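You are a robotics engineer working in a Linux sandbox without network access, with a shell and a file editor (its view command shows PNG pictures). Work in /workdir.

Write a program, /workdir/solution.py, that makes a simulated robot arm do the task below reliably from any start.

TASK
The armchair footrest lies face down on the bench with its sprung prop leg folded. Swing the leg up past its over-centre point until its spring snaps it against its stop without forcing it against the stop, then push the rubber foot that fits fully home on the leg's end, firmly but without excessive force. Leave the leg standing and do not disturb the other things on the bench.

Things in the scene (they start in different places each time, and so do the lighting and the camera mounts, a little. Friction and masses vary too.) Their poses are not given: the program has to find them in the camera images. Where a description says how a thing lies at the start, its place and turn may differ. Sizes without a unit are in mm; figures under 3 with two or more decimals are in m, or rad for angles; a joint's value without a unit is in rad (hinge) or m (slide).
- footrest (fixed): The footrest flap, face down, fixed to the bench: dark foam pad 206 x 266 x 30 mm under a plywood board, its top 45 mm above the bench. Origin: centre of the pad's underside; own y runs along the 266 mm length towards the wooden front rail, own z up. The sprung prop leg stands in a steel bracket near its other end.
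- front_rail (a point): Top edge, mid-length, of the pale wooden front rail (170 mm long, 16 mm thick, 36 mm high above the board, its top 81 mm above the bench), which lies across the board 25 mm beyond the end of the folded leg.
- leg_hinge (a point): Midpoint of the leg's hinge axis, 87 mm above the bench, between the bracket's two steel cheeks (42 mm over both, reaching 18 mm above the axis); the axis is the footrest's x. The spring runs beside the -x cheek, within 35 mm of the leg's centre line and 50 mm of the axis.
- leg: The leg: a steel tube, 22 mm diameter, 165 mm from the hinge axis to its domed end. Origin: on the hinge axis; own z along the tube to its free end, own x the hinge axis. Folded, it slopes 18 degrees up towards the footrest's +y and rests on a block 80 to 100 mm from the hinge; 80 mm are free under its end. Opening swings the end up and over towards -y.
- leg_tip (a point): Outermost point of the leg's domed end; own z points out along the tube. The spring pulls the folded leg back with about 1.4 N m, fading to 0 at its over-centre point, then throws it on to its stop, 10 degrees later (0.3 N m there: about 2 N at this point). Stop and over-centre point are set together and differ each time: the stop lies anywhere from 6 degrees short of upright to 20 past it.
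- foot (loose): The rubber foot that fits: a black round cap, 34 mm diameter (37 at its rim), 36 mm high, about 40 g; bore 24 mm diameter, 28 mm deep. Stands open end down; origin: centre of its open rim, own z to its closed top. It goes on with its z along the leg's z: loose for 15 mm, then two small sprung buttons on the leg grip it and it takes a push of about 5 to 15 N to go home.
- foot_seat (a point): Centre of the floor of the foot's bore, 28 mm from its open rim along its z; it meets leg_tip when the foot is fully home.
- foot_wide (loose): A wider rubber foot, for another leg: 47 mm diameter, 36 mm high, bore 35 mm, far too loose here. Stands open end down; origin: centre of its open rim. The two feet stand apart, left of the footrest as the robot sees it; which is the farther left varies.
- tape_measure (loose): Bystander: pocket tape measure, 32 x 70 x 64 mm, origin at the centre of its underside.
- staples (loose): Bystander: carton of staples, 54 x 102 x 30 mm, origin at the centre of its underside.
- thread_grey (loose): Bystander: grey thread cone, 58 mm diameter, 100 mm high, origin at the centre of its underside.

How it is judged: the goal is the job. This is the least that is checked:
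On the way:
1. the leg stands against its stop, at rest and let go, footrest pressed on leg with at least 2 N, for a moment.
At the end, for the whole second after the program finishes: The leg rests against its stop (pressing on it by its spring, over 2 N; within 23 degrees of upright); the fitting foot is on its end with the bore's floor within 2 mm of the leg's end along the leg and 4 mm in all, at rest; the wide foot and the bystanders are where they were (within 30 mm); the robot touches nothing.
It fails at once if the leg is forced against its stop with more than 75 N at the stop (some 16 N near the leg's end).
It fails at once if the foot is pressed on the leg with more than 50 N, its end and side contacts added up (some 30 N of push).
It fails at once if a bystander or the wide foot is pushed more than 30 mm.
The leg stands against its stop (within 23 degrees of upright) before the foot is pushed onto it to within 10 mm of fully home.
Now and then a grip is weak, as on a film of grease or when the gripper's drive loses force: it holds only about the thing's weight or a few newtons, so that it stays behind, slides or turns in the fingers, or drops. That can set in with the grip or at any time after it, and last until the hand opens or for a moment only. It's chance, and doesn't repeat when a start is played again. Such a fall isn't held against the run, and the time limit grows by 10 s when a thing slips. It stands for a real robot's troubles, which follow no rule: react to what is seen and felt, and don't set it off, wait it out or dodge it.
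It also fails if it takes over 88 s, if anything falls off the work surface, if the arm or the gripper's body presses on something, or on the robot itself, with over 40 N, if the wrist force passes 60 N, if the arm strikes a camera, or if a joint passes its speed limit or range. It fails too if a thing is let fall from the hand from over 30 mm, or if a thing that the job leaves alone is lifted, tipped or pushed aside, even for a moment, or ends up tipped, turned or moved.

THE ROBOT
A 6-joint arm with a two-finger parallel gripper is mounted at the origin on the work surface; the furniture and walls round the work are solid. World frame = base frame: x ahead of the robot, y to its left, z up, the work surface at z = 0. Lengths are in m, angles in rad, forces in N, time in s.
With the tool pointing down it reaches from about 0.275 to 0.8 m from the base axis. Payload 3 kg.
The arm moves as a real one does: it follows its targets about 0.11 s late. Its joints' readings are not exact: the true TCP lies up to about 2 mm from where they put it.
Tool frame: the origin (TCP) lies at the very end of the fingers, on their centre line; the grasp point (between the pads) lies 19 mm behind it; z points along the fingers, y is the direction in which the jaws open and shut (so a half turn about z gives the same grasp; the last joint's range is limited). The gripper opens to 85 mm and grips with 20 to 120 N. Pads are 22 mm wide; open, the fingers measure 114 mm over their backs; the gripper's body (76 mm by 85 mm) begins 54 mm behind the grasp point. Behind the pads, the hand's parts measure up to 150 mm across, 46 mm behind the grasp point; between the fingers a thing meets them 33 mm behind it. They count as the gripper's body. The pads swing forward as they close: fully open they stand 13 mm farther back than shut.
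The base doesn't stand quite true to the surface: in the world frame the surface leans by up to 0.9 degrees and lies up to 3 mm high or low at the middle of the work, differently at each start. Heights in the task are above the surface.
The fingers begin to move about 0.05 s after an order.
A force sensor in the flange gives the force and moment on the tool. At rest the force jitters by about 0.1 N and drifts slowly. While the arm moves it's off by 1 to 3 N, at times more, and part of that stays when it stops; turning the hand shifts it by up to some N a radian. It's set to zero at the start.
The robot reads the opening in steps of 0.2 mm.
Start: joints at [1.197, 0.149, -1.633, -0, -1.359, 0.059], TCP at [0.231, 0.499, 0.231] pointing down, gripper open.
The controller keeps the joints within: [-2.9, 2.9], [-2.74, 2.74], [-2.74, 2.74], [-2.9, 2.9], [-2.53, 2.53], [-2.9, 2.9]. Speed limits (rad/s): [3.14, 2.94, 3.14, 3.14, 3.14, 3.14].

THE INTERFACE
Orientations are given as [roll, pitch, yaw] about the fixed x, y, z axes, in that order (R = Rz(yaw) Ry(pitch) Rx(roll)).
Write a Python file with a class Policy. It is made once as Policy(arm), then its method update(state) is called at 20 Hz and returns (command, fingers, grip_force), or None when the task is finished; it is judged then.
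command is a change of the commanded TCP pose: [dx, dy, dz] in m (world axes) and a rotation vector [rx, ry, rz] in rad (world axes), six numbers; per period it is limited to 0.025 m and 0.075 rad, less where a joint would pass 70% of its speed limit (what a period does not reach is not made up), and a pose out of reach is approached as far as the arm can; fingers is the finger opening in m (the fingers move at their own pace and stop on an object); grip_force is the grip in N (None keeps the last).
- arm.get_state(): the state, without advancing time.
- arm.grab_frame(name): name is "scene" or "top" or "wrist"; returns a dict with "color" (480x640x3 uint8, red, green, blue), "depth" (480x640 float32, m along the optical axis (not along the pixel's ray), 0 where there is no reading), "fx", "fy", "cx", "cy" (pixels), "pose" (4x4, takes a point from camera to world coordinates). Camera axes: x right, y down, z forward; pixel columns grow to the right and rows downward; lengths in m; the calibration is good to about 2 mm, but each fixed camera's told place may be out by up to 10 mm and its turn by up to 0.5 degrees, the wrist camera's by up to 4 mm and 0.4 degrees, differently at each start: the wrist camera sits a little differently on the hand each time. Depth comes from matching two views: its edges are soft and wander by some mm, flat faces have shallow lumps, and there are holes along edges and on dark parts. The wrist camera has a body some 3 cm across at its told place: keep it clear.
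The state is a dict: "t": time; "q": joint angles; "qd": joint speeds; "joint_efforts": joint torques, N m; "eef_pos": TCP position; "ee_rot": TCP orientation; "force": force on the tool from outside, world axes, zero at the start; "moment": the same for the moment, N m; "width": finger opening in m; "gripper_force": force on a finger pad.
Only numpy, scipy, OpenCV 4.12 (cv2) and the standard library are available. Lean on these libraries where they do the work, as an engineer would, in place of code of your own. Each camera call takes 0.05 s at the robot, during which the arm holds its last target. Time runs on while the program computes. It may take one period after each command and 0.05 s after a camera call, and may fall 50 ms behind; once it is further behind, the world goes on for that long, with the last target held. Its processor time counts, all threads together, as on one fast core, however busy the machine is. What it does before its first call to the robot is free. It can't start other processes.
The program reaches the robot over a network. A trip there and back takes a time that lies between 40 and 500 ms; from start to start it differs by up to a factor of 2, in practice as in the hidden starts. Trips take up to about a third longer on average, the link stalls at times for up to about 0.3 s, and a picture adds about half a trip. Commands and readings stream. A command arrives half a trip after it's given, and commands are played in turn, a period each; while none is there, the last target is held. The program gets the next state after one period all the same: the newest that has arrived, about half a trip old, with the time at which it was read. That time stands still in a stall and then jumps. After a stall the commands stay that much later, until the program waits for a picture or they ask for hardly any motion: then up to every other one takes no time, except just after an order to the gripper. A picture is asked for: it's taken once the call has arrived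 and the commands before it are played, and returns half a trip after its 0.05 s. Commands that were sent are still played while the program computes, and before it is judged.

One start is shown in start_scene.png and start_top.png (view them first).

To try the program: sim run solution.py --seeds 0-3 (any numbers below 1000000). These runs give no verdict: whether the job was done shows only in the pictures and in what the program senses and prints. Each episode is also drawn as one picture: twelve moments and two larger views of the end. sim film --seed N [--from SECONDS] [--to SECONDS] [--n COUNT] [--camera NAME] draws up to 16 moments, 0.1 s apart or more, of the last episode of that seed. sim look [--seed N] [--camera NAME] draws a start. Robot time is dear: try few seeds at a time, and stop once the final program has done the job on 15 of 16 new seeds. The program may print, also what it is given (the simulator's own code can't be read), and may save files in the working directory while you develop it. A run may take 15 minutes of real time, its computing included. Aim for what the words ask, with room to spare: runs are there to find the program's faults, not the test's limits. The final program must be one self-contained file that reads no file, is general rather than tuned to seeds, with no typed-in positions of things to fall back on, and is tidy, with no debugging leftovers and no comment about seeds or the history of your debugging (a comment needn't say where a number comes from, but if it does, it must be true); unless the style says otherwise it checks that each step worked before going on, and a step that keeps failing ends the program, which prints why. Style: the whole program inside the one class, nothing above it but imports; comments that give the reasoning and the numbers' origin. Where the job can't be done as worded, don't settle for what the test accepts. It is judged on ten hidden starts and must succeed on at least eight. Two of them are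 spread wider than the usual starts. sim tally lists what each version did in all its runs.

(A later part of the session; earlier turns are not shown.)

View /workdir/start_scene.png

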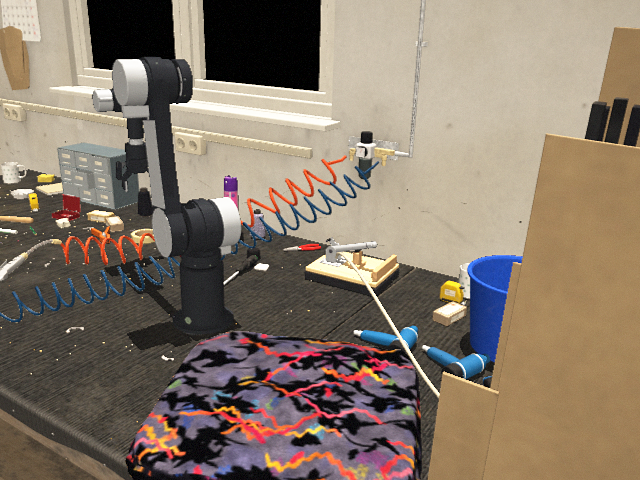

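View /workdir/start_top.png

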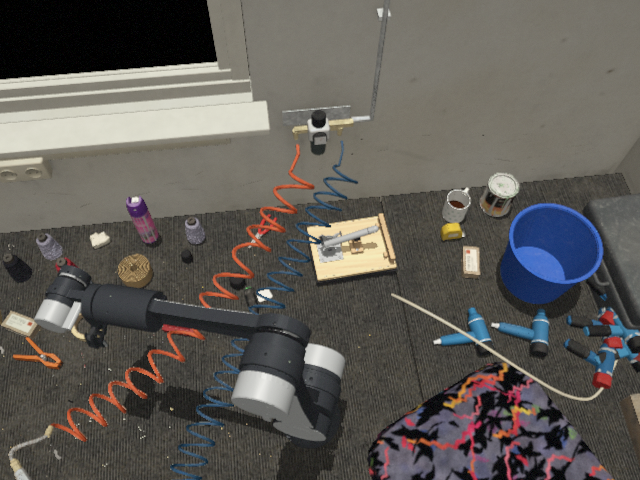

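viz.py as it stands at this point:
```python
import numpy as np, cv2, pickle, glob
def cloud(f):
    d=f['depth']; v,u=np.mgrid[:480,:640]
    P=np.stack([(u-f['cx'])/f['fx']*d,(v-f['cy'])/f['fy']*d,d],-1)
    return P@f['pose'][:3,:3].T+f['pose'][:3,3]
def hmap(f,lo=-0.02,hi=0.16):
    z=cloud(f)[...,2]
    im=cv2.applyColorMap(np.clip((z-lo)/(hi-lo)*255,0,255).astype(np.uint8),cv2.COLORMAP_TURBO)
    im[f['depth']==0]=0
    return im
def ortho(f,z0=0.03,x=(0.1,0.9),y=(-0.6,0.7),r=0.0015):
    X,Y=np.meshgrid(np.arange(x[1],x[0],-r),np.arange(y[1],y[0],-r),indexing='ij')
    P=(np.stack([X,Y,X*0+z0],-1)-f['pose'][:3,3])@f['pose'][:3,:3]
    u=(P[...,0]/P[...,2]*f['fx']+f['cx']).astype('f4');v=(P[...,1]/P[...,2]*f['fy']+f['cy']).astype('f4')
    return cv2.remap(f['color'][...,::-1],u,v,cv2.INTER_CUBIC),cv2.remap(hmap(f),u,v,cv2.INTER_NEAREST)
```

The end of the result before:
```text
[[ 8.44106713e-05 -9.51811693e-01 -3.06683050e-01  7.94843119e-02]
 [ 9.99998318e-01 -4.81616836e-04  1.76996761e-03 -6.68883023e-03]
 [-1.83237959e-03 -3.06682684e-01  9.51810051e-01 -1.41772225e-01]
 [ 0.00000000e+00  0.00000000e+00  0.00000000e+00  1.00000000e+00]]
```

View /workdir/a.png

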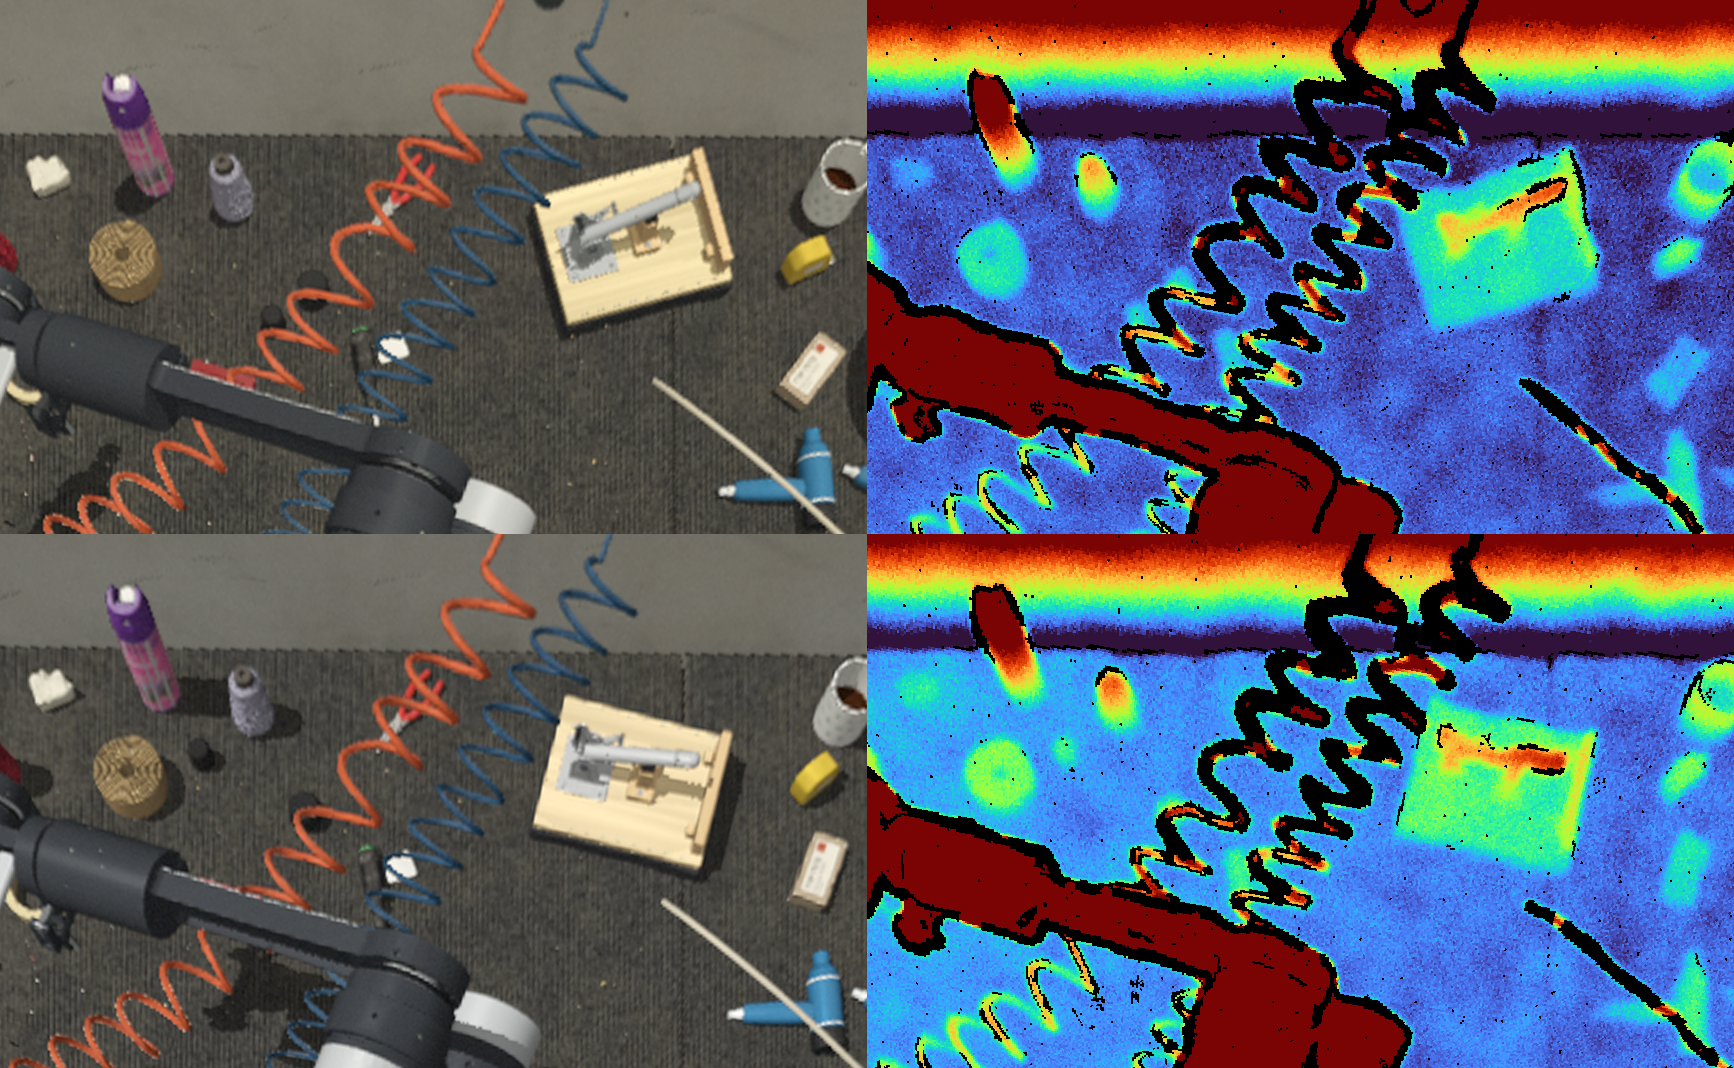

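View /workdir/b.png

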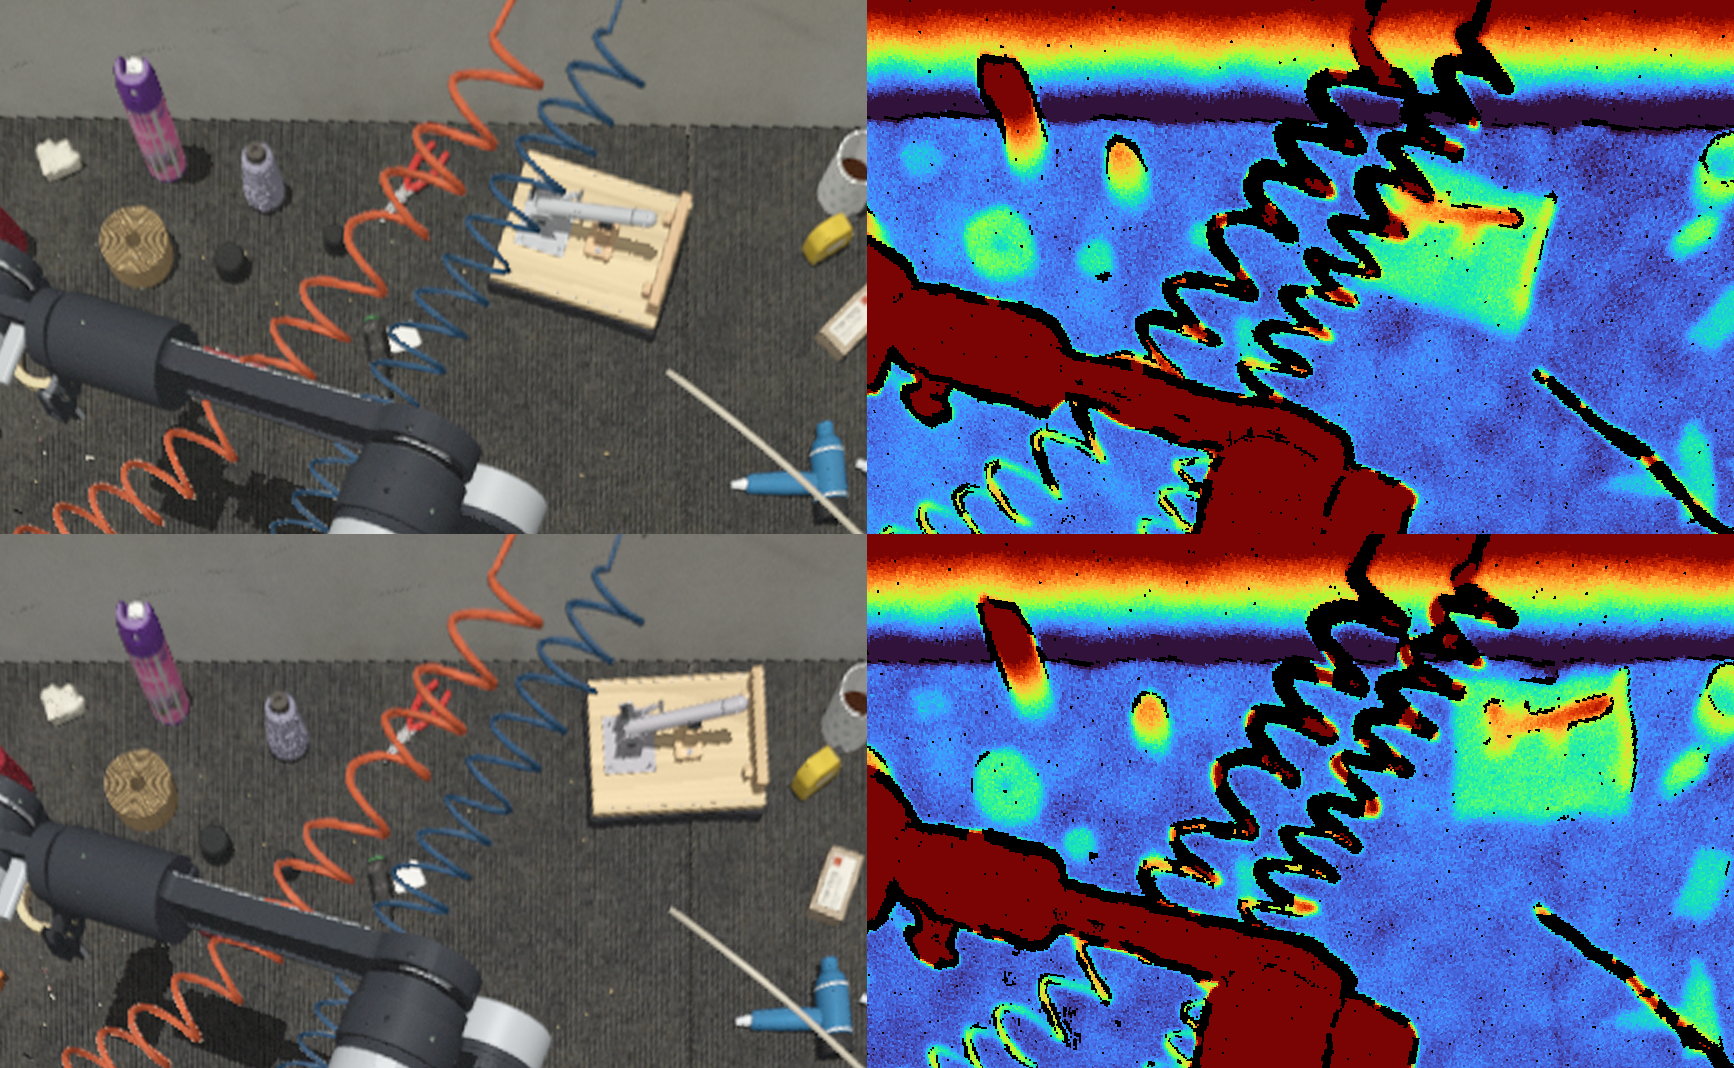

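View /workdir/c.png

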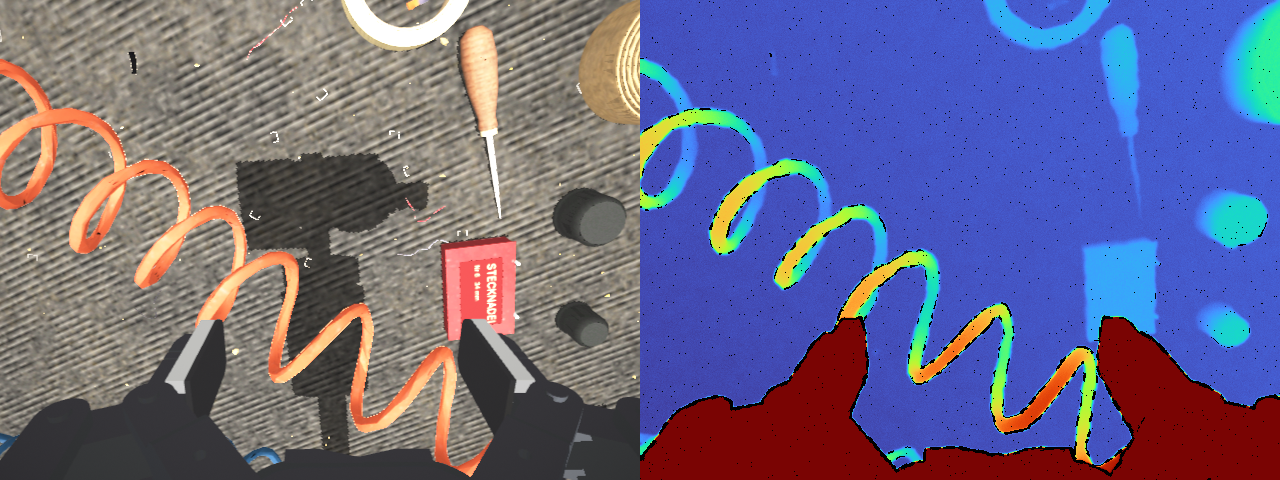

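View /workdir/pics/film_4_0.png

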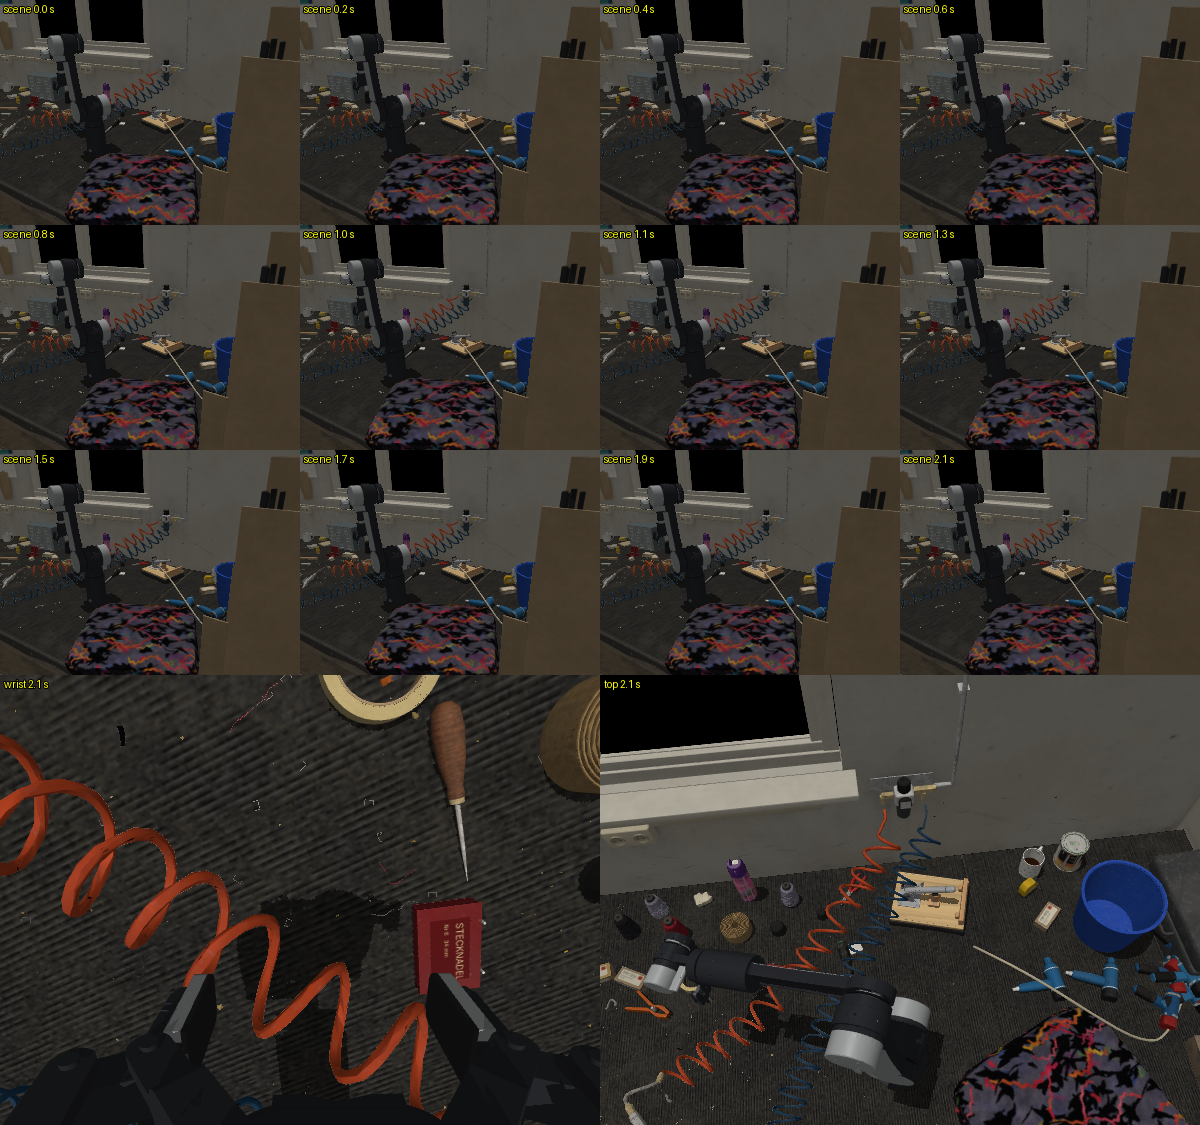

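```bash
cd /workdir; cat > v2.py <<'E'
from viz import *
import sys
def plot(P,C,ax,lim,r=0.0015):
    (a0,a1),(b0,b1)=lim
    W=int(abs(a1-a0)/r);H=int(abs(b1-b0)/r)
    im=np.full((H,W,3),255,np.uint8)
    u=((P[:,ax[0]]-a0)/(a1-a0)*W).astype(int);v=((b1-P[:,ax[1]])/(b1-b0)*H).astype(int)
    ok=(u>=0)&(u<W-1)&(v>=0)&(v<H-1)
    for du in(0,1):
        for dv in (0,1): im[v[ok]+dv,u[ok]+du]=C[ok]
    for k in np.arange(-1,1.5,.1):
        x=int((k-a0)/(a1-a0)*W);y=int((b1-k)/(b1-b0)*H)
        cv2.line(im,(x,0),(x,H),(200,200,0),1);cv2.line(im,(0,y),(W,y),(200,200,0),1)
        cv2.putText(im,'%.1f'%k,(x,12),0,.4,(0,0,255));cv2.putText(im,'%.1f'%k,(0,y),0,.4,(0,0,255))
    return im
if __name__=='__main__':
    Ps=[];Cs=[]
    for p in sorted(glob.glob('d_*.pkl'))[:4]:
        d=pickle.load(open(p,'rb'))
        for k in('top','scene','wrist'):
            f=d[k];m=f['depth']>0;Ps.append(cloud(f)[m]);Cs.append(f['color'][m][:,::-1])
    P=np.vstack(Ps);C=np.vstack(Cs)
    m=(P[:,2]>0.03)&(P[:,0]<0.68)&(P[:,2]<0.8)
    o=np.argsort(P[m][:,2])
    a=plot(P[m][o],C[m][o],(1,0),((0.7,-0.6),(-0.1,0.8)))
    m=(P[:,2]>0.02)&(P[:,1]<0.3)&(P[:,1]>-0.35)&(P[:,0]>0.12)
    b=plot(P[m],C[m],(0,2),((-.1,0.8),(-0.1,0.8)))
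    m=(P[:,2]>0.02)&(P[:,0]<0.68)&(P[:,0]>0.28)
    c=plot(P[m],C[m],(1,2),((0.7,-0.6),(-0.1,0.8)))
    cv2.imwrite('a.png',np.vstack([np.hstack([a,b]),np.hstack([c,b*0])]))
E
python3 v2.py
```

View /workdir/a.png

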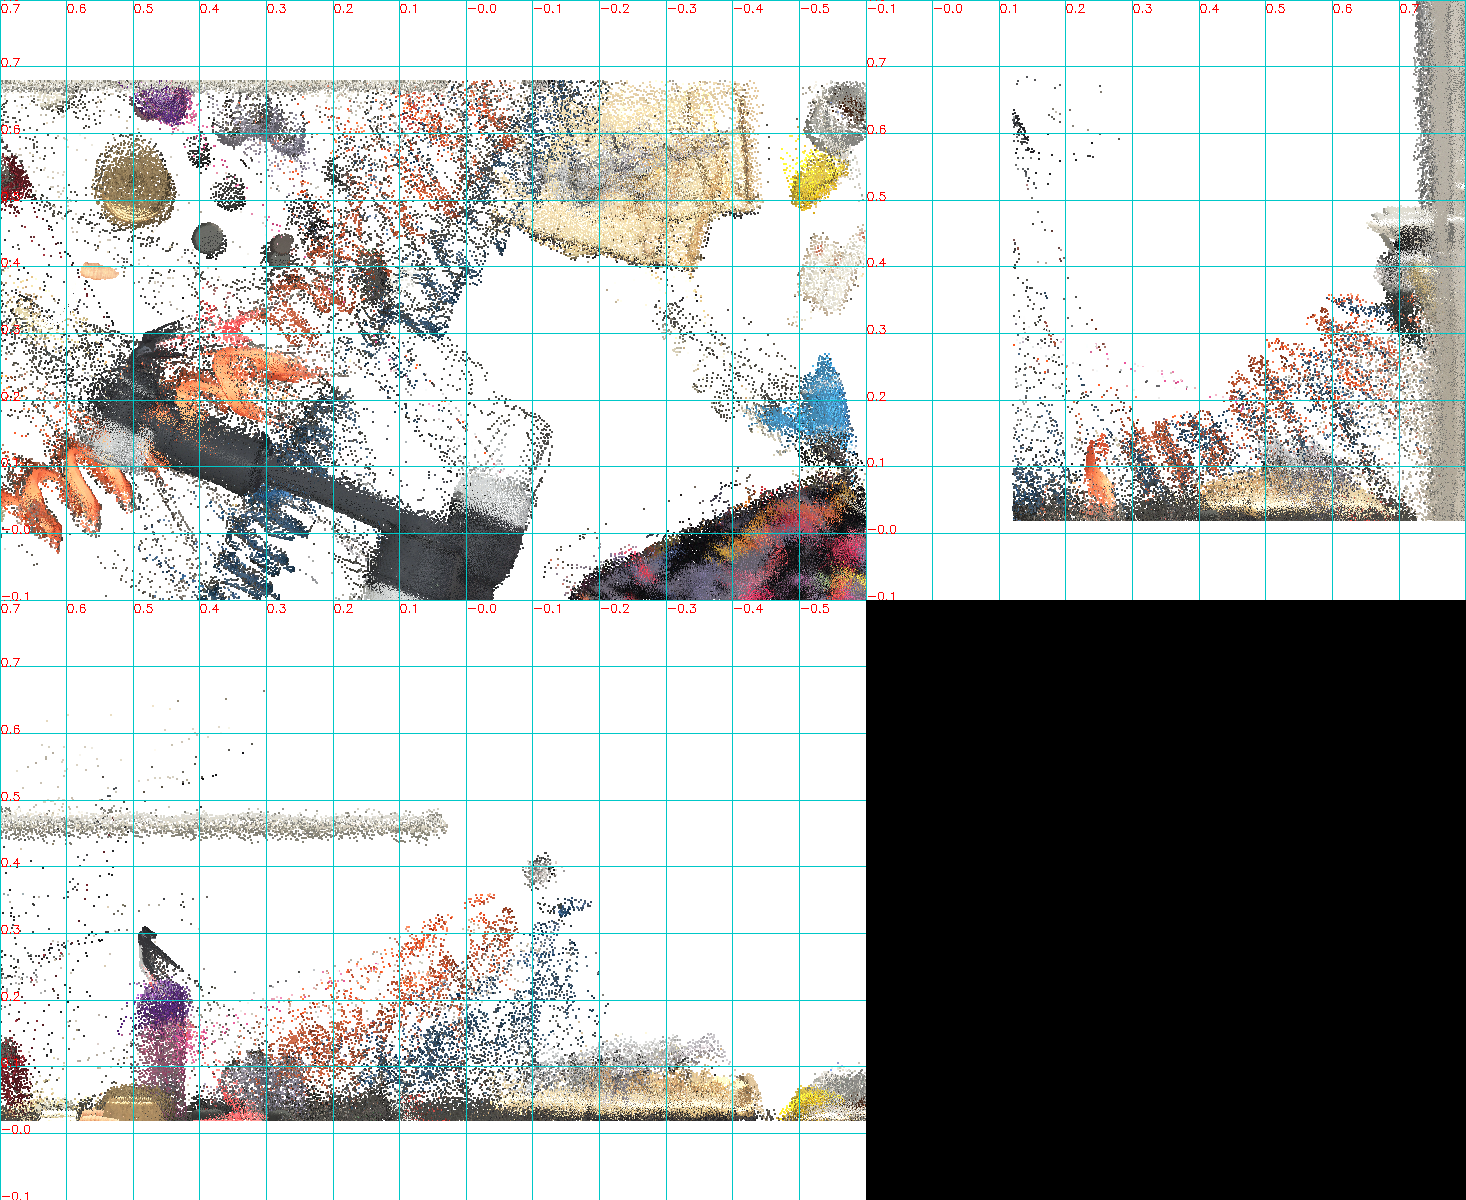

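```bash
cd /workdir; mkdir -p data; mv d_*.pkl data/; cat > probe2.py <<'E'
import numpy as np, pickle, time, cv2
from scipy.spatial.transform import Rotation as Rot
class Policy:
    def __init__(s, arm):
        s.arm=arm; s.g=None; s.log=[]; s.fr=[]; s.w=0.085
    def update(s, st):
        s.st=st; s.log.append(st)
        if s.g is None:
            s.p=st['eef_pos'].copy(); s.R=Rot.from_euler('xyz',st['ee_rot']); s.g=s.run()
        c=next(s.g,None)
        if c is None:
            pickle.dump((s.fr,s.log),open('/workdir/data/e_%d.pkl'%(abs(s.fr[0]['pose'][0,3])*1e6),'wb')); return None
        return c,s.w,20
    def move(s,p,R,v=0.3,w=0.9):
        p0,R0=s.p.copy(),s.R; d=np.array(p)-p0; r=(R*R0.inv()).as_rotvec()
        n=int(max(np.linalg.norm(d)/v,np.linalg.norm(r)/w,.2)*1.5*20)+1
        u=np.linspace(0,1,n+1);u=u*u*(3-2*u)
        for k in np.diff(u): yield np.r_[d*k,r*k]
        s.p=np.array(p,float);s.R=R
    def look(s):
        for i in range(6): yield np.zeros(6)
        f=s.arm.grab_frame('wrist'); st=s.arm.get_state(); f['st']=st; s.fr.append(f)
        print(round(st['t'],2),st['q'].round(2),((st['eef_pos']-s.p)*1e3).round(2),st['force'].round(1))
    def run(s):
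        f=s.arm.grab_frame('top'); s.fr.append(f)
        d=f['depth']; v,u=np.mgrid[:480,:640]
        P=np.stack([(u-f['cx'])/f['fx']*d,(v-f['cy'])/f['fy']*d,d],-1)@f['pose'][:3,:3].T+f['pose'][:3,3]
        h=cv2.cvtColor(f['color'],cv2.COLOR_RGB2HSV)
        m=(h[...,0]>12)&(h[...,0]<30)&(h[...,1]>40)&(h[...,2]>120)&(P[...,2]>.02)&(P[...,2]<.1)&(P[...,0]>.3)
        n,l,stt,_=cv2.connectedComponentsWithStats(m.astype('u1'))
        c=P[l==1+np.argmax(stt[1:,4])].mean(0); print(c)
        def ori(yaw,lean=0): return Rot.from_euler('z',yaw,degrees=True)*Rot.from_euler('xyz',[180,-lean,0],degrees=True)
        yield from s.move([.42,.33,.30],ori(50)); yield from s.look()
        yield from s.move([.45,.25,.33],ori(90)); yield from s.look()
        yield from s.move([.43,.05,.38],ori(90)); yield from s.look()
        s.w=0.008
        yield from s.move([.45,c[1]-.05,.36],ori(90,20)); yield from s.look()
        yield from s.move([c[0],c[1]-.03,.24],ori(90,20)); yield from s.look()
        yield from s.move([c[0],c[1]-.1,.19],ori(90,40)); yield from s.look()
E
sim run probe2.py --seeds 0-1; ls data
cat > show.py <<'E'
from viz import *
import sys
fr=pickle.load(open(sys.argv[1],'rb'))[0]
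idx=[int(a) for a in sys.argv[2:]] or range(1,len(fr))
ims=[np.vstack([fr[i]['color'][...,::-1],hmap(fr[i])]) for i in idx]
while len(ims)%3: ims.append(ims[0]*0)
cv2.imwrite('a.png',np.vstack([np.hstack(ims[i:i+3]) for i in range(0,len(ims),3)]))
E
python3 show.py $(ls data/e_* | tail -1)
```

View /workdir/a.png

```text
seed 0: ran (10.91 s, 0.23 s of it while the program computed)
  peaks (forces smoothed over 0.04 s; joint_speed as a share of its limit): {'wrist_N': 1.59, 'joint_speed': 0.33}
  printed:
    [ 0.5094647 -0.2030255  0.051805 ]
    2.16 [ 0.73  0.08 -1.57  0.   -1.49 -0.15] [-0.11 -0.    0.39] [ 0.9  0.7 -1.3]
    3.83 [ 0.57  0.03 -1.57  0.   -1.55 -1.  ] [ 0.21  0.23 -0.18] [-2.7 -0.1 -0.8]
    5.33 [ 0.19 -0.19 -1.67  0.   -1.66 -1.38] [ 0.17 -0.43  1.56] [-2.9 -0.   0. ]
    7.34 [-0.62  0.19 -1.34  0.29 -1.81 -2.15] [-0.34  0.68  1.04] [-2.4 -0.1  1. ]
    8.5 [-0.54  0.32 -1.42  0.3  -1.59 -2.14] [ 0.04 -0.45  0.71] [-2.4 -0.   1.9]
    9.57 [-0.74  0.67 -1.14  0.51 -1.82 -2.32] [ 0.66  2.21 -0.94] [-2.7 -0.7  2.8]
seed 1: ran (10.97 s, 0.3 s of it while the program computed)
  peaks (forces smoothed over 0.04 s; joint_speed as a share of its limit): {'wrist_N': 1.45, 'joint_speed': 0.33}
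  printed:
    [ 0.52907948 -0.25763789  0.04203429]
    2.17 [ 0.73  0.08 -1.57  0.   -1.49 -0.15] [-0.03  0.03  0.53] [-0.8  0.2  0. ]
    3.78 [ 0.57  0.03 -1.57  0.   -1.55 -1.  ] [ 0.23  0.24 -0.27] [ 1.1  2.6 -1.3]
    5.24 [ 0.19 -0.19 -1.67  0.   -1.66 -1.38] [ 0.18 -0.42  1.57] [1.2 2.5 0.7]
    7.47 [-0.7   0.29 -1.22  0.28 -1.85 -2.22] [-0.35  0.6   0.85] [ 0.5  0.7 -0.5]
    8.62 [-0.6   0.45 -1.26  0.29 -1.63 -2.18] [-0.   -0.28  0.48] [ 0.9  0.8 -0.3]
    9.65 [-0.78  0.83 -0.9   0.5  -1.9  -2.31] [ 1.01  2.62 -1.31] [ 1.7  0.5 -1.2]
seed 0 drawn, picture: /workdir/pics/film_6_0.png
seed 1 drawn, picture: /workdir/pics/film_6_1.png
2 run
d_17179510.pkl
d_17179519.pkl
d_17179563.pkl
d_17180234.pkl
e_373319.pkl
e_389719.pkl
```

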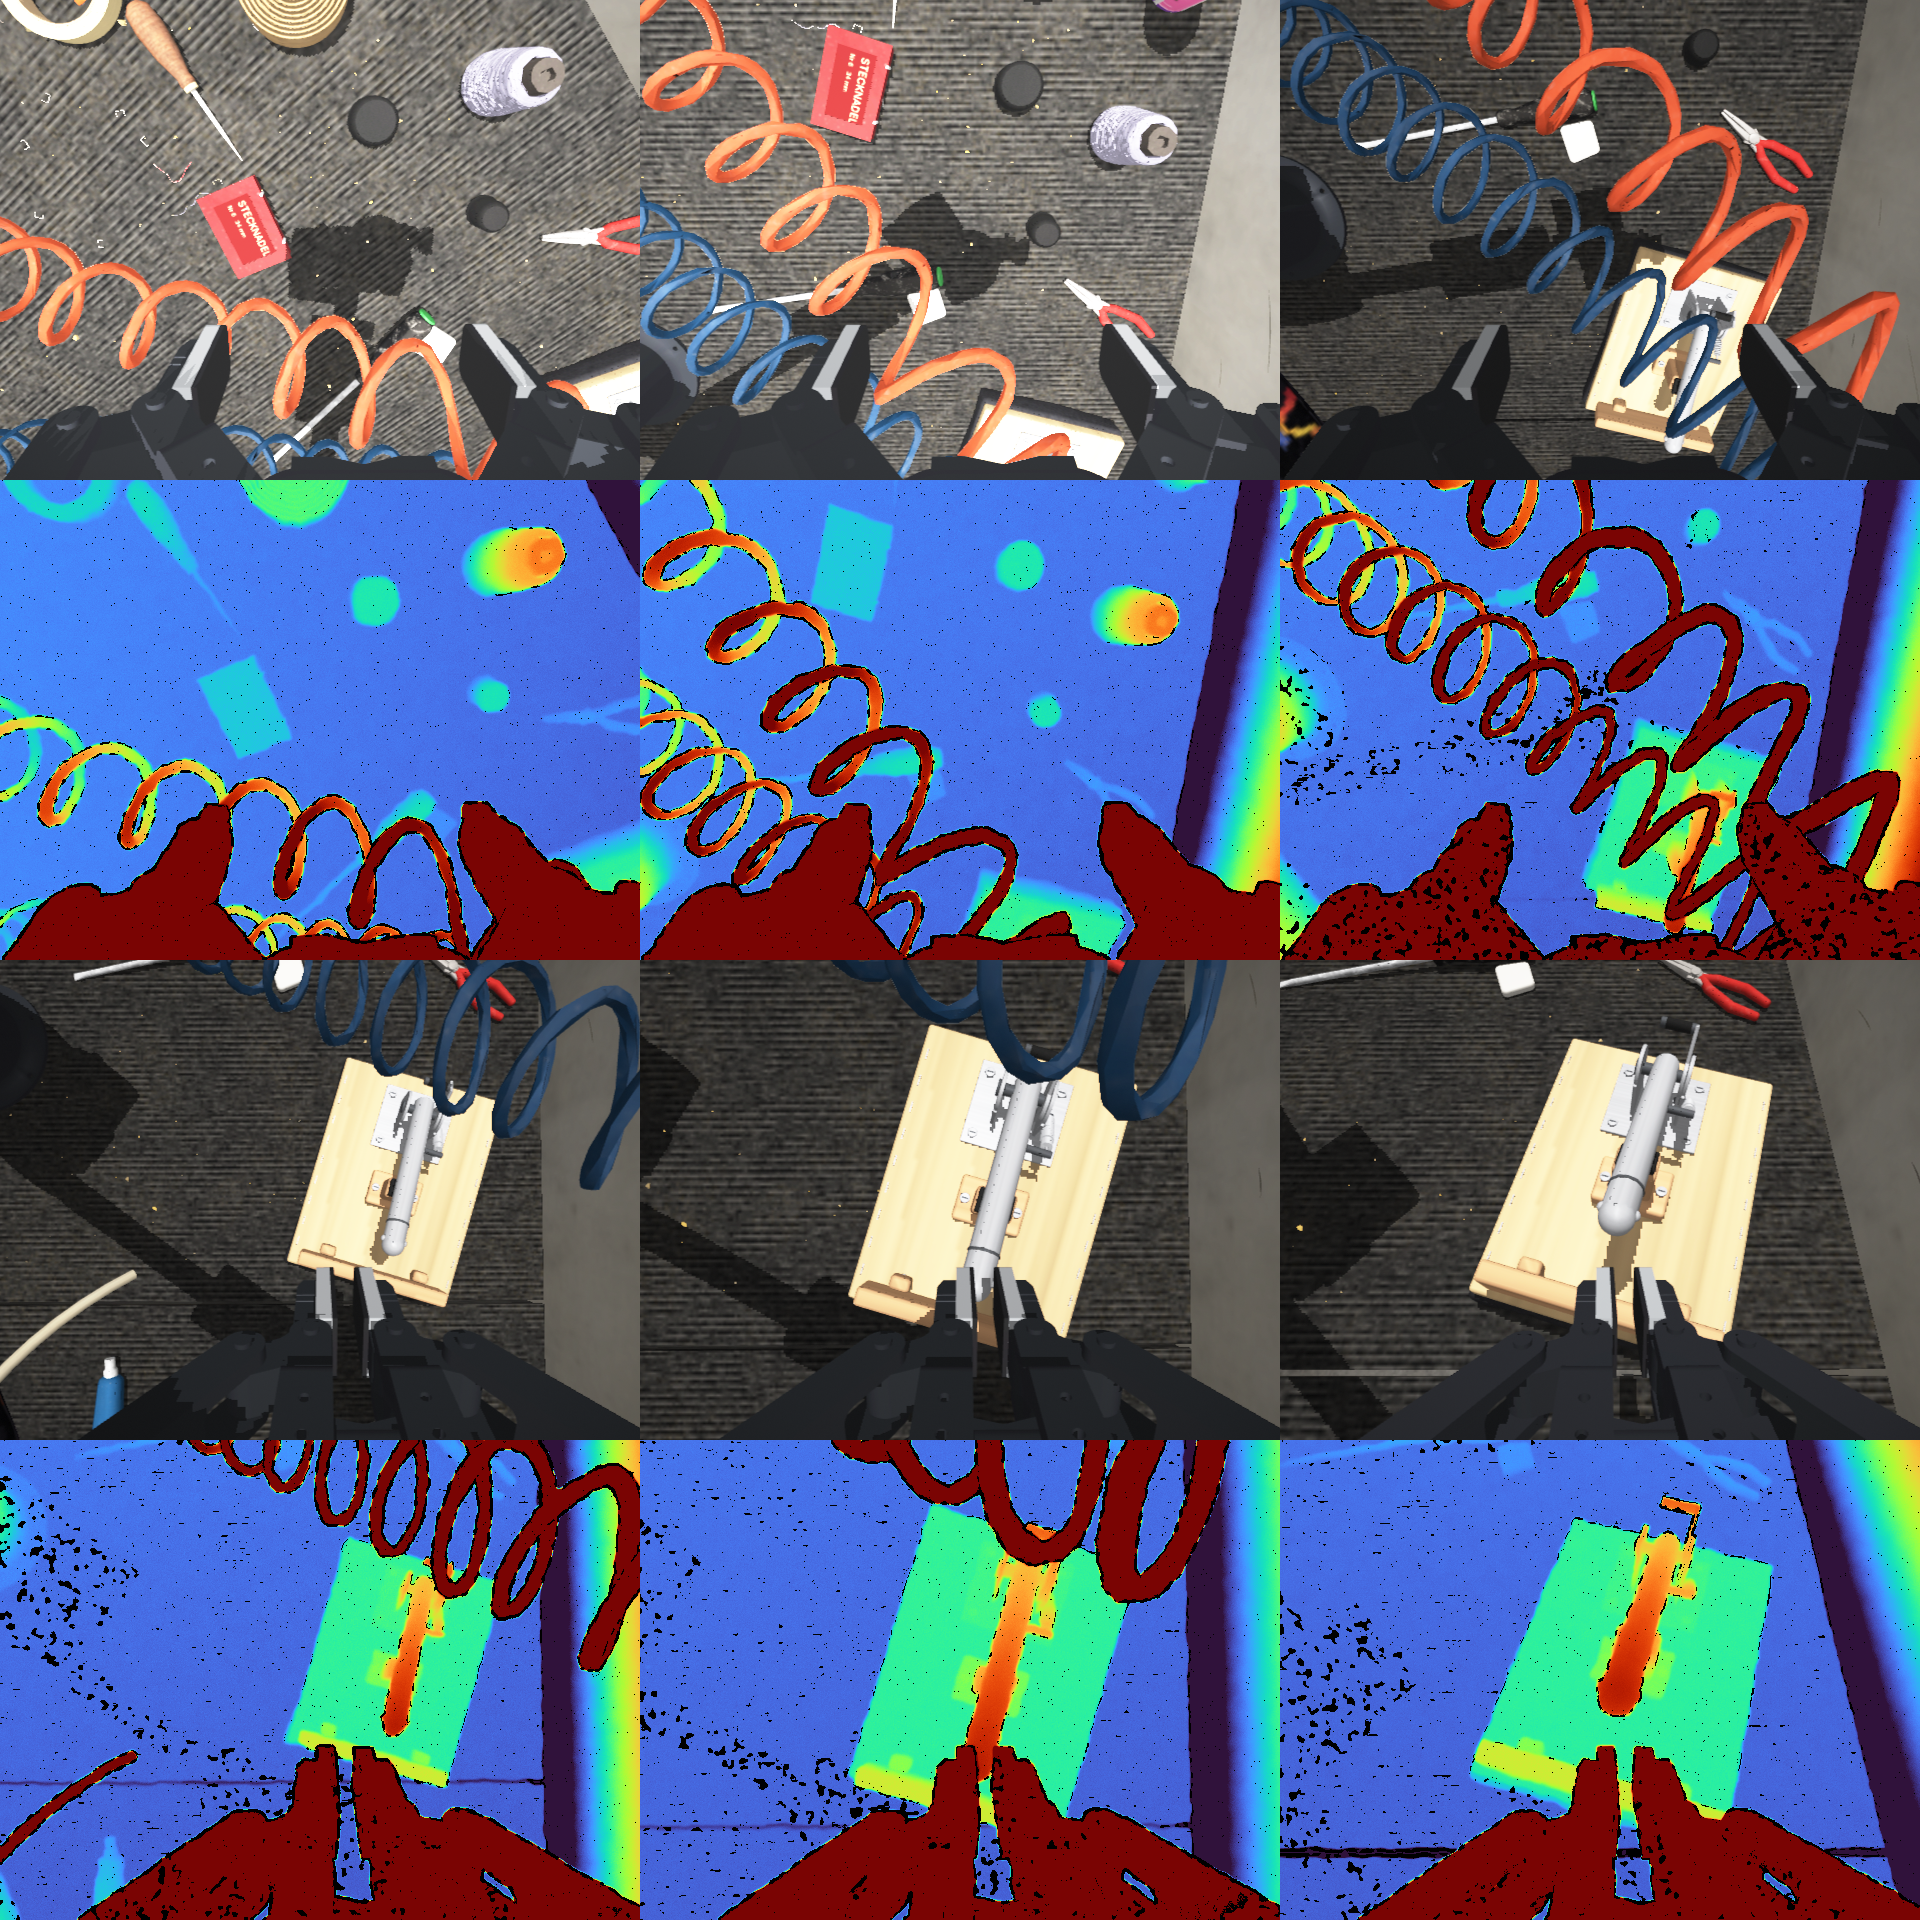

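```bash
cd /workdir; cat > v3.py <<'E'
from v2 import *
Ps=[];Cs=[]
for p in sorted(glob.glob('data/e_*.pkl')):
    for f in pickle.load(open(p,'rb'))[0][1:]:
        d=f['depth'];g=cv2.morphologyEx(cv2.medianBlur(d,3),cv2.MORPH_GRADIENT,np.ones((3,3)))
        m=(d>0.17)&(g<0.01);Ps.append(cloud(f)[m]);Cs.append(f['color'][m][:,::-1])
P=np.vstack(Ps);C=np.vstack(Cs)
m=(P[:,2]>0.02)&(P[:,0]<0.8)
o=np.argsort(P[m][:,2])
a=plot(P[m][o],C[m][o],(1,0),((0.55,-0.45),(0.15,0.8)),.001)
Z=cv2.applyColorMap(np.clip(P[:,2]/.4*255,0,255).astype('u1')[:,None],cv2.COLORMAP_TURBO)[:,0]
a2=plot(P[m][o],Z[m][o],(1,0),((0.55,-0.45),(0.15,0.8)),.001)
m=(P[:,2]>0.02)&(P[:,0]<0.68)&(P[:,0]>0.35)
c=plot(P[m],C[m],(1,2),((0.55,-0.45),(0,0.45)),.001)
cv2.imwrite('a.png',np.vstack([a,a2,c]))
fr,log=pickle.load(open(p,'rb'))
from scipy.spatial.transform import Rotation as R
f=fr[-1];st=f['st'];Rm=R.from_euler('xyz',st['ee_rot']).as_matrix()
T=((cloud(f)-st['eef_pos'])@Rm)[f['depth']>0];m=(T[:,2]<0.02)&(T[:,0]<.06)&(np.abs(T[:,1])<.08)
C=f['color'][f['depth']>0][m];T=T[m]
cv2.imwrite('b.png',np.hstack([plot(T,C,(1,2),((-.07,.07),(-.1,.02)),.0002),plot(T,C,(0,2),((-.07,.07),(-.1,.02)),.0002)]))
E
python3 v3.py
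```

View /workdir/a.png

View /workdir/b.png

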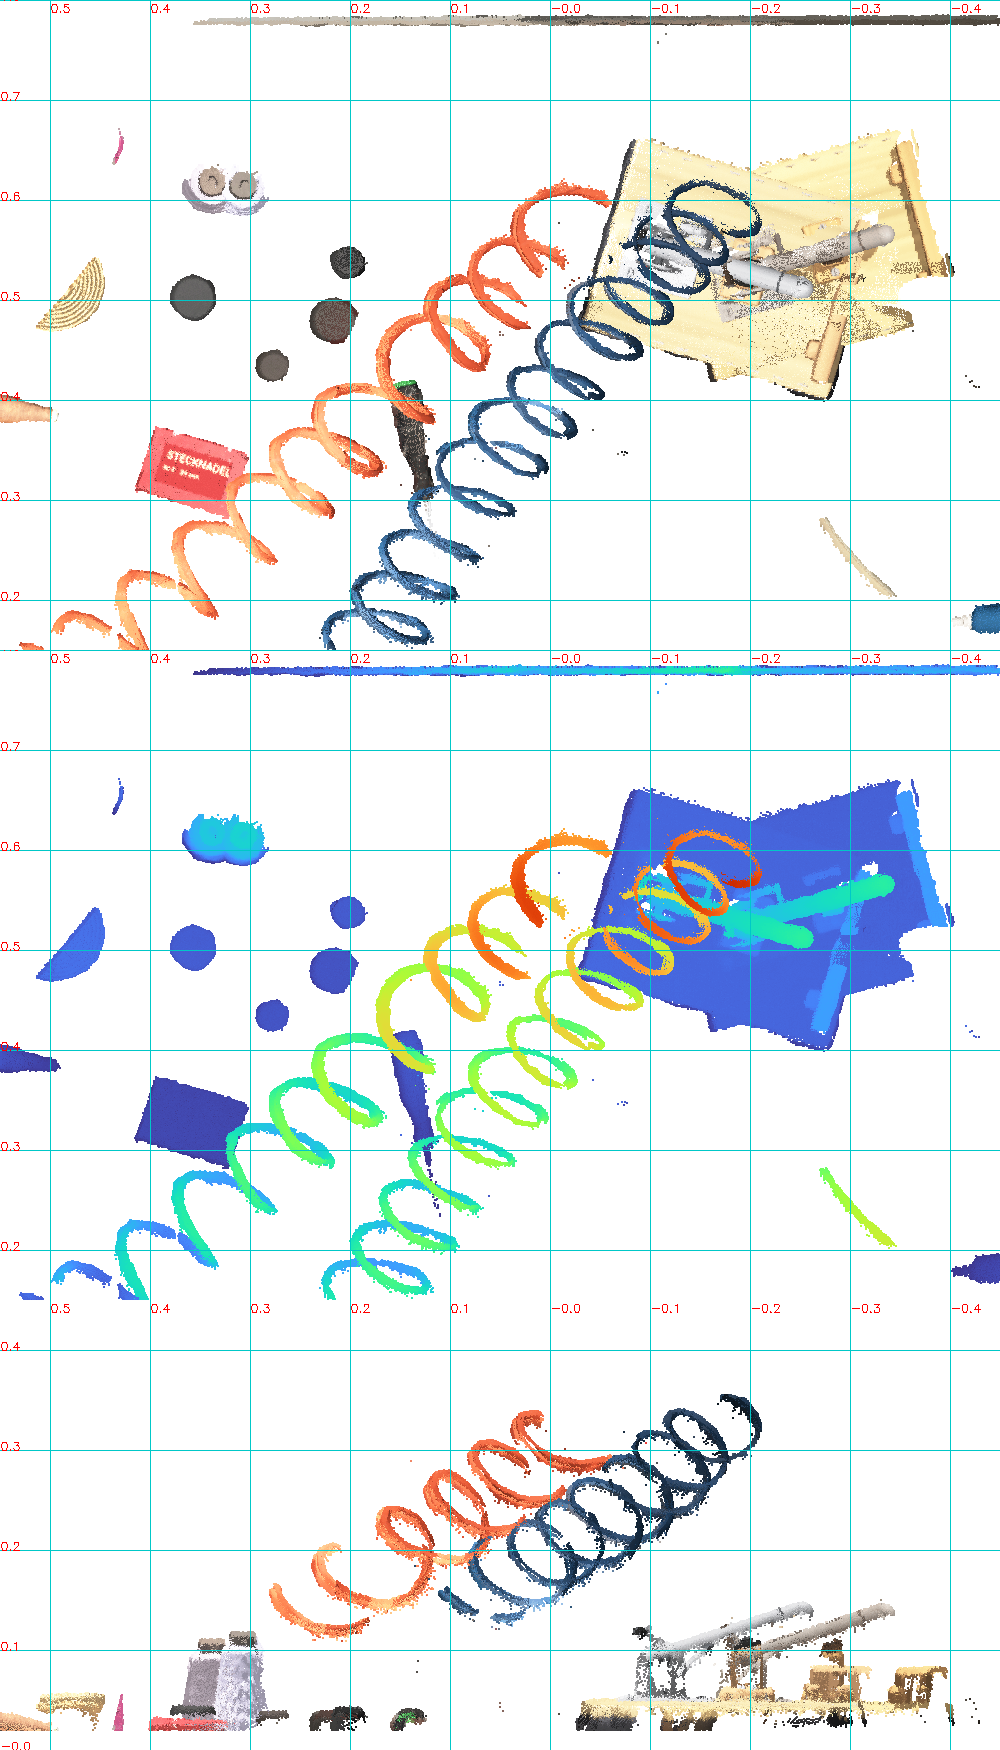

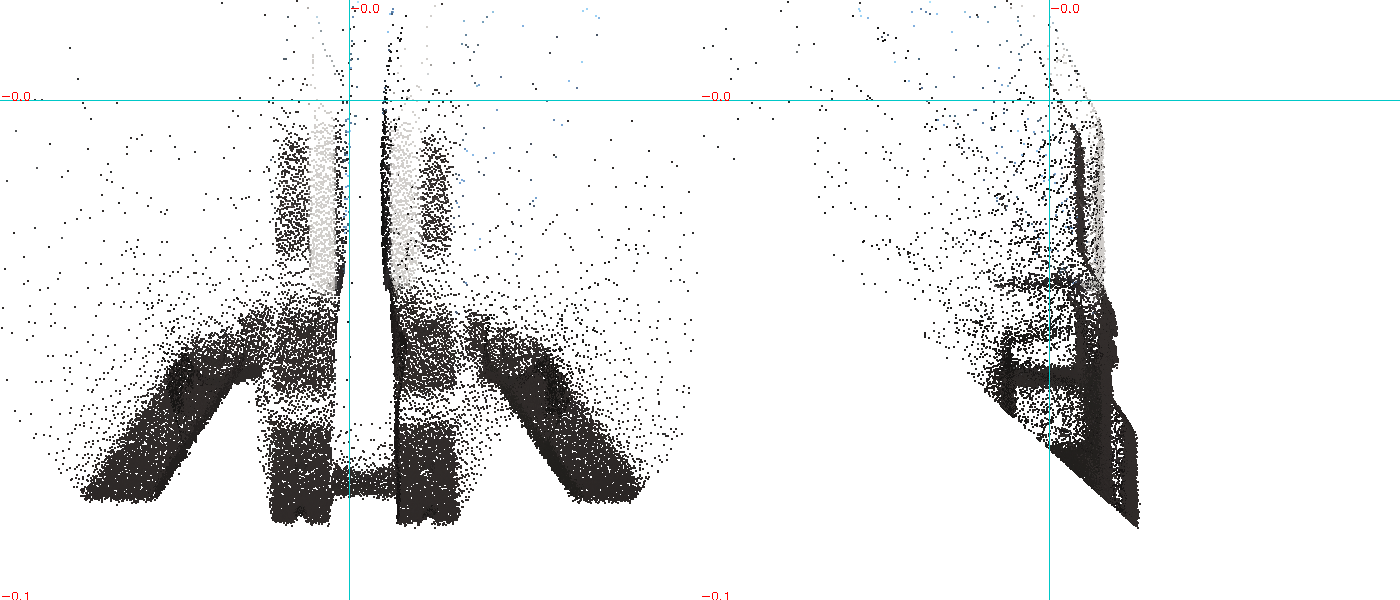

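```bash
cd /workdir; cat > v4.py <<'E'
from viz import *
from scipy.optimize import least_squares
np.set_printoptions(precision=4,suppress=True,linewidth=160)
for p in sorted(glob.glob('data/e_*.pkl')):
    fr,log=pickle.load(open(p,'rb'))
    for f in (fr[4],fr[6]):
        P=cloud(f);h=cv2.cvtColor(f['color'],cv2.COLOR_RGB2HSV)
        m=(f['depth']>.17)&(h[...,1]<60)&(h[...,2]>80)&(P[...,2]>.105)&(P[...,2]<.16)
        n,l,s,_=cv2.connectedComponentsWithStats(m.astype('u1'));m=l==1+np.argmax(s[1:,4])
        for er in (1,5):
            Q=P[cv2.erode(m.astype('u1'),np.ones((er,er)))>0];c=Q.mean(0);d=np.linalg.svd(Q-c,full_matrices=0)[2][0];d*=np.sign(d[2])
            tip=c+d*(((Q-c)@d).max()-.01)-[0,0,.008]
            def res(x):
                d=np.array([np.cos(x[3])*np.cos(x[4]),np.sin(x[3])*np.cos(x[4]),np.sin(x[4])]);q=Q-x[:3];a=np.minimum(q@d,0)
                return np.linalg.norm(q-a[:,None]*d,axis=1)-.011
            r=least_squares(res,np.r_[tip,np.arctan2(d[1],d[0]),.3],loss='cauchy',f_scale=.001)
            print(er,len(Q),r.x[:3],np.degrees(r.x[3:]),np.median(np.abs(r.fun)))
        B=P[(h[...,1]>30)&(h[...,2]>150)&(abs(P[...,2]-.045)<.012)];w=least_squares(lambda x:B[::10,:2]@x[:2]+x[2]-B[::10,2],[0,0,.04],loss='cauchy',f_scale=.001).x
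        print(' plane',np.degrees(w[:2]),r.x[2]-r.x[:2]@w[:2]-w[2]+.045)
for s in log[-32:]: print(round(s['t'],3),s['eef_pos']*1e3,s['force'].round(1))
E
python3 v4.py
```

```text
1 2461 [ 0.5677 -0.3311  0.1337] [-74.0064  17.8289] 0.0005551429374941082
5 1474 [ 0.568  -0.3317  0.1339] [-74.0042  17.8259] 0.0004975250007703122
 plane [-0.5445  0.0383] 0.1338293881003405
1 5769 [ 0.5669 -0.333   0.1336] [-74.4598  17.8812] 0.000376313023092845
5 4241 [ 0.5669 -0.3332  0.1336] [-74.4837  17.8457] 0.0003529498437051335
 plane [-0.492  0.025] 0.13400302654271395
1 2671 [ 0.5126 -0.25    0.1353] [-106.4819   17.4066] 0.0005294531444893207
5 1660 [ 0.5127 -0.2504  0.1354] [-106.2059   17.4475] 0.0004815023931908557
 plane [-0.1342  0.5933] 0.13411314544679154
1 5156 [ 0.5126 -0.2515  0.1353] [-106.5585   17.42  ] 0.0003723942409244582
5 3857 [ 0.5126 -0.2516  0.1354] [-106.4941   17.3845] 0.00034562178574216833
 plane [0.007  0.5513] 0.1341424944711943
7.692 [ 459.1343 -253.9025  345.804 ] [-3.   0.   2.8]
7.742 [ 464.0063 -252.5219  335.3451] [-3.   0.4  2.7]
7.792 [ 469.345  -250.5758  323.6222] [-2.9  0.2  2.2]
7.842 [ 475.4139 -248.3249  311.2256] [-2.4  0.2  2.2]
7.892 [ 481.6774 -246.1894  298.5619] [-1.9  0.6  1.8]
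7.942 [ 487.7865 -244.1497  286.091 ] [-3.5 -0.2  2.1]
7.992 [ 493.5006 -242.1788  274.314 ] [-3.4 -0.6  0.9]
8.042 [ 498.5817 -240.3647  263.7369] [-2.   0.7  0.8]
8.092 [ 502.7629 -238.814   254.8728] [-2.5  0.7  1.6]
8.142 [ 505.8552 -237.4344  248.1106] [-2.8  0.1  1.1]
8.192 [ 507.6792 -236.2194  243.8473] [-2.2  0.   1.1]
8.242 [ 508.4969 -235.2771  241.9536] [-3.1 -0.4  1.7]
8.283 [ 508.8407 -234.7474  241.5612] [-3.1 -0.1  2.1]
8.342 [ 509.1914 -234.2809  241.3371] [-3.3 -0.5  3. ]
8.55 [ 509.5056 -233.2826  240.5557] [-2.9  0.   1.8]
8.6 [ 509.5124 -233.1361  240.4423] [-2.6 -0.3  1.8]
8.642 [ 509.5368 -233.104   240.4541] [-3.2 -0.7  1.9]
8.7 [ 510.1991 -232.0428  239.3688] [-3.2  1.1  2.8]
8.75 [ 510.9932 -232.4389  236.8451] [-1.8  2.   1.6]
8.8 [ 511.1994 -235.3657  233.9292] [-2.1  1.8  1.9]
8.85 [ 511.4202 -240.778   230.125 ] [-3.2  1.5  2.2]
8.9 [ 511.814  -248.0356  225.1916] [-2.7 -0.6  2.2]
8.95 [ 512.1222 -256.3338  219.345 ] [-4.1 -1.   2.3]
9.0 [ 512.2288 -265.0405  212.9942] [-3.2 -1.   3.4]
9.05 [ 512.1762 -273.6354  206.5367] [-3.7 -1.2  2.5]
9.1 [ 512.0296 -281.5943  200.3438] [-2.8 -1.   2. ]
9.15 [ 511.7985 -288.41    194.7813] [-2.  -0.7  3. ]
9.2 [ 511.4963 -293.5639  190.2102] [-2.4 -2.1  2.3]
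9.25 [ 511.1713 -296.7266  187.049 ] [-2.4 -1.5  2.6]
9.3 [ 510.78   -298.2784  185.8724] [-2.2 -1.2  2.3]
9.35 [ 510.4745 -298.9754  186.5905] [-1.6 -0.4  2.6]
9.4 [ 510.3542 -299.3466  187.5004] [-2.6 -0.6  2.6]
```

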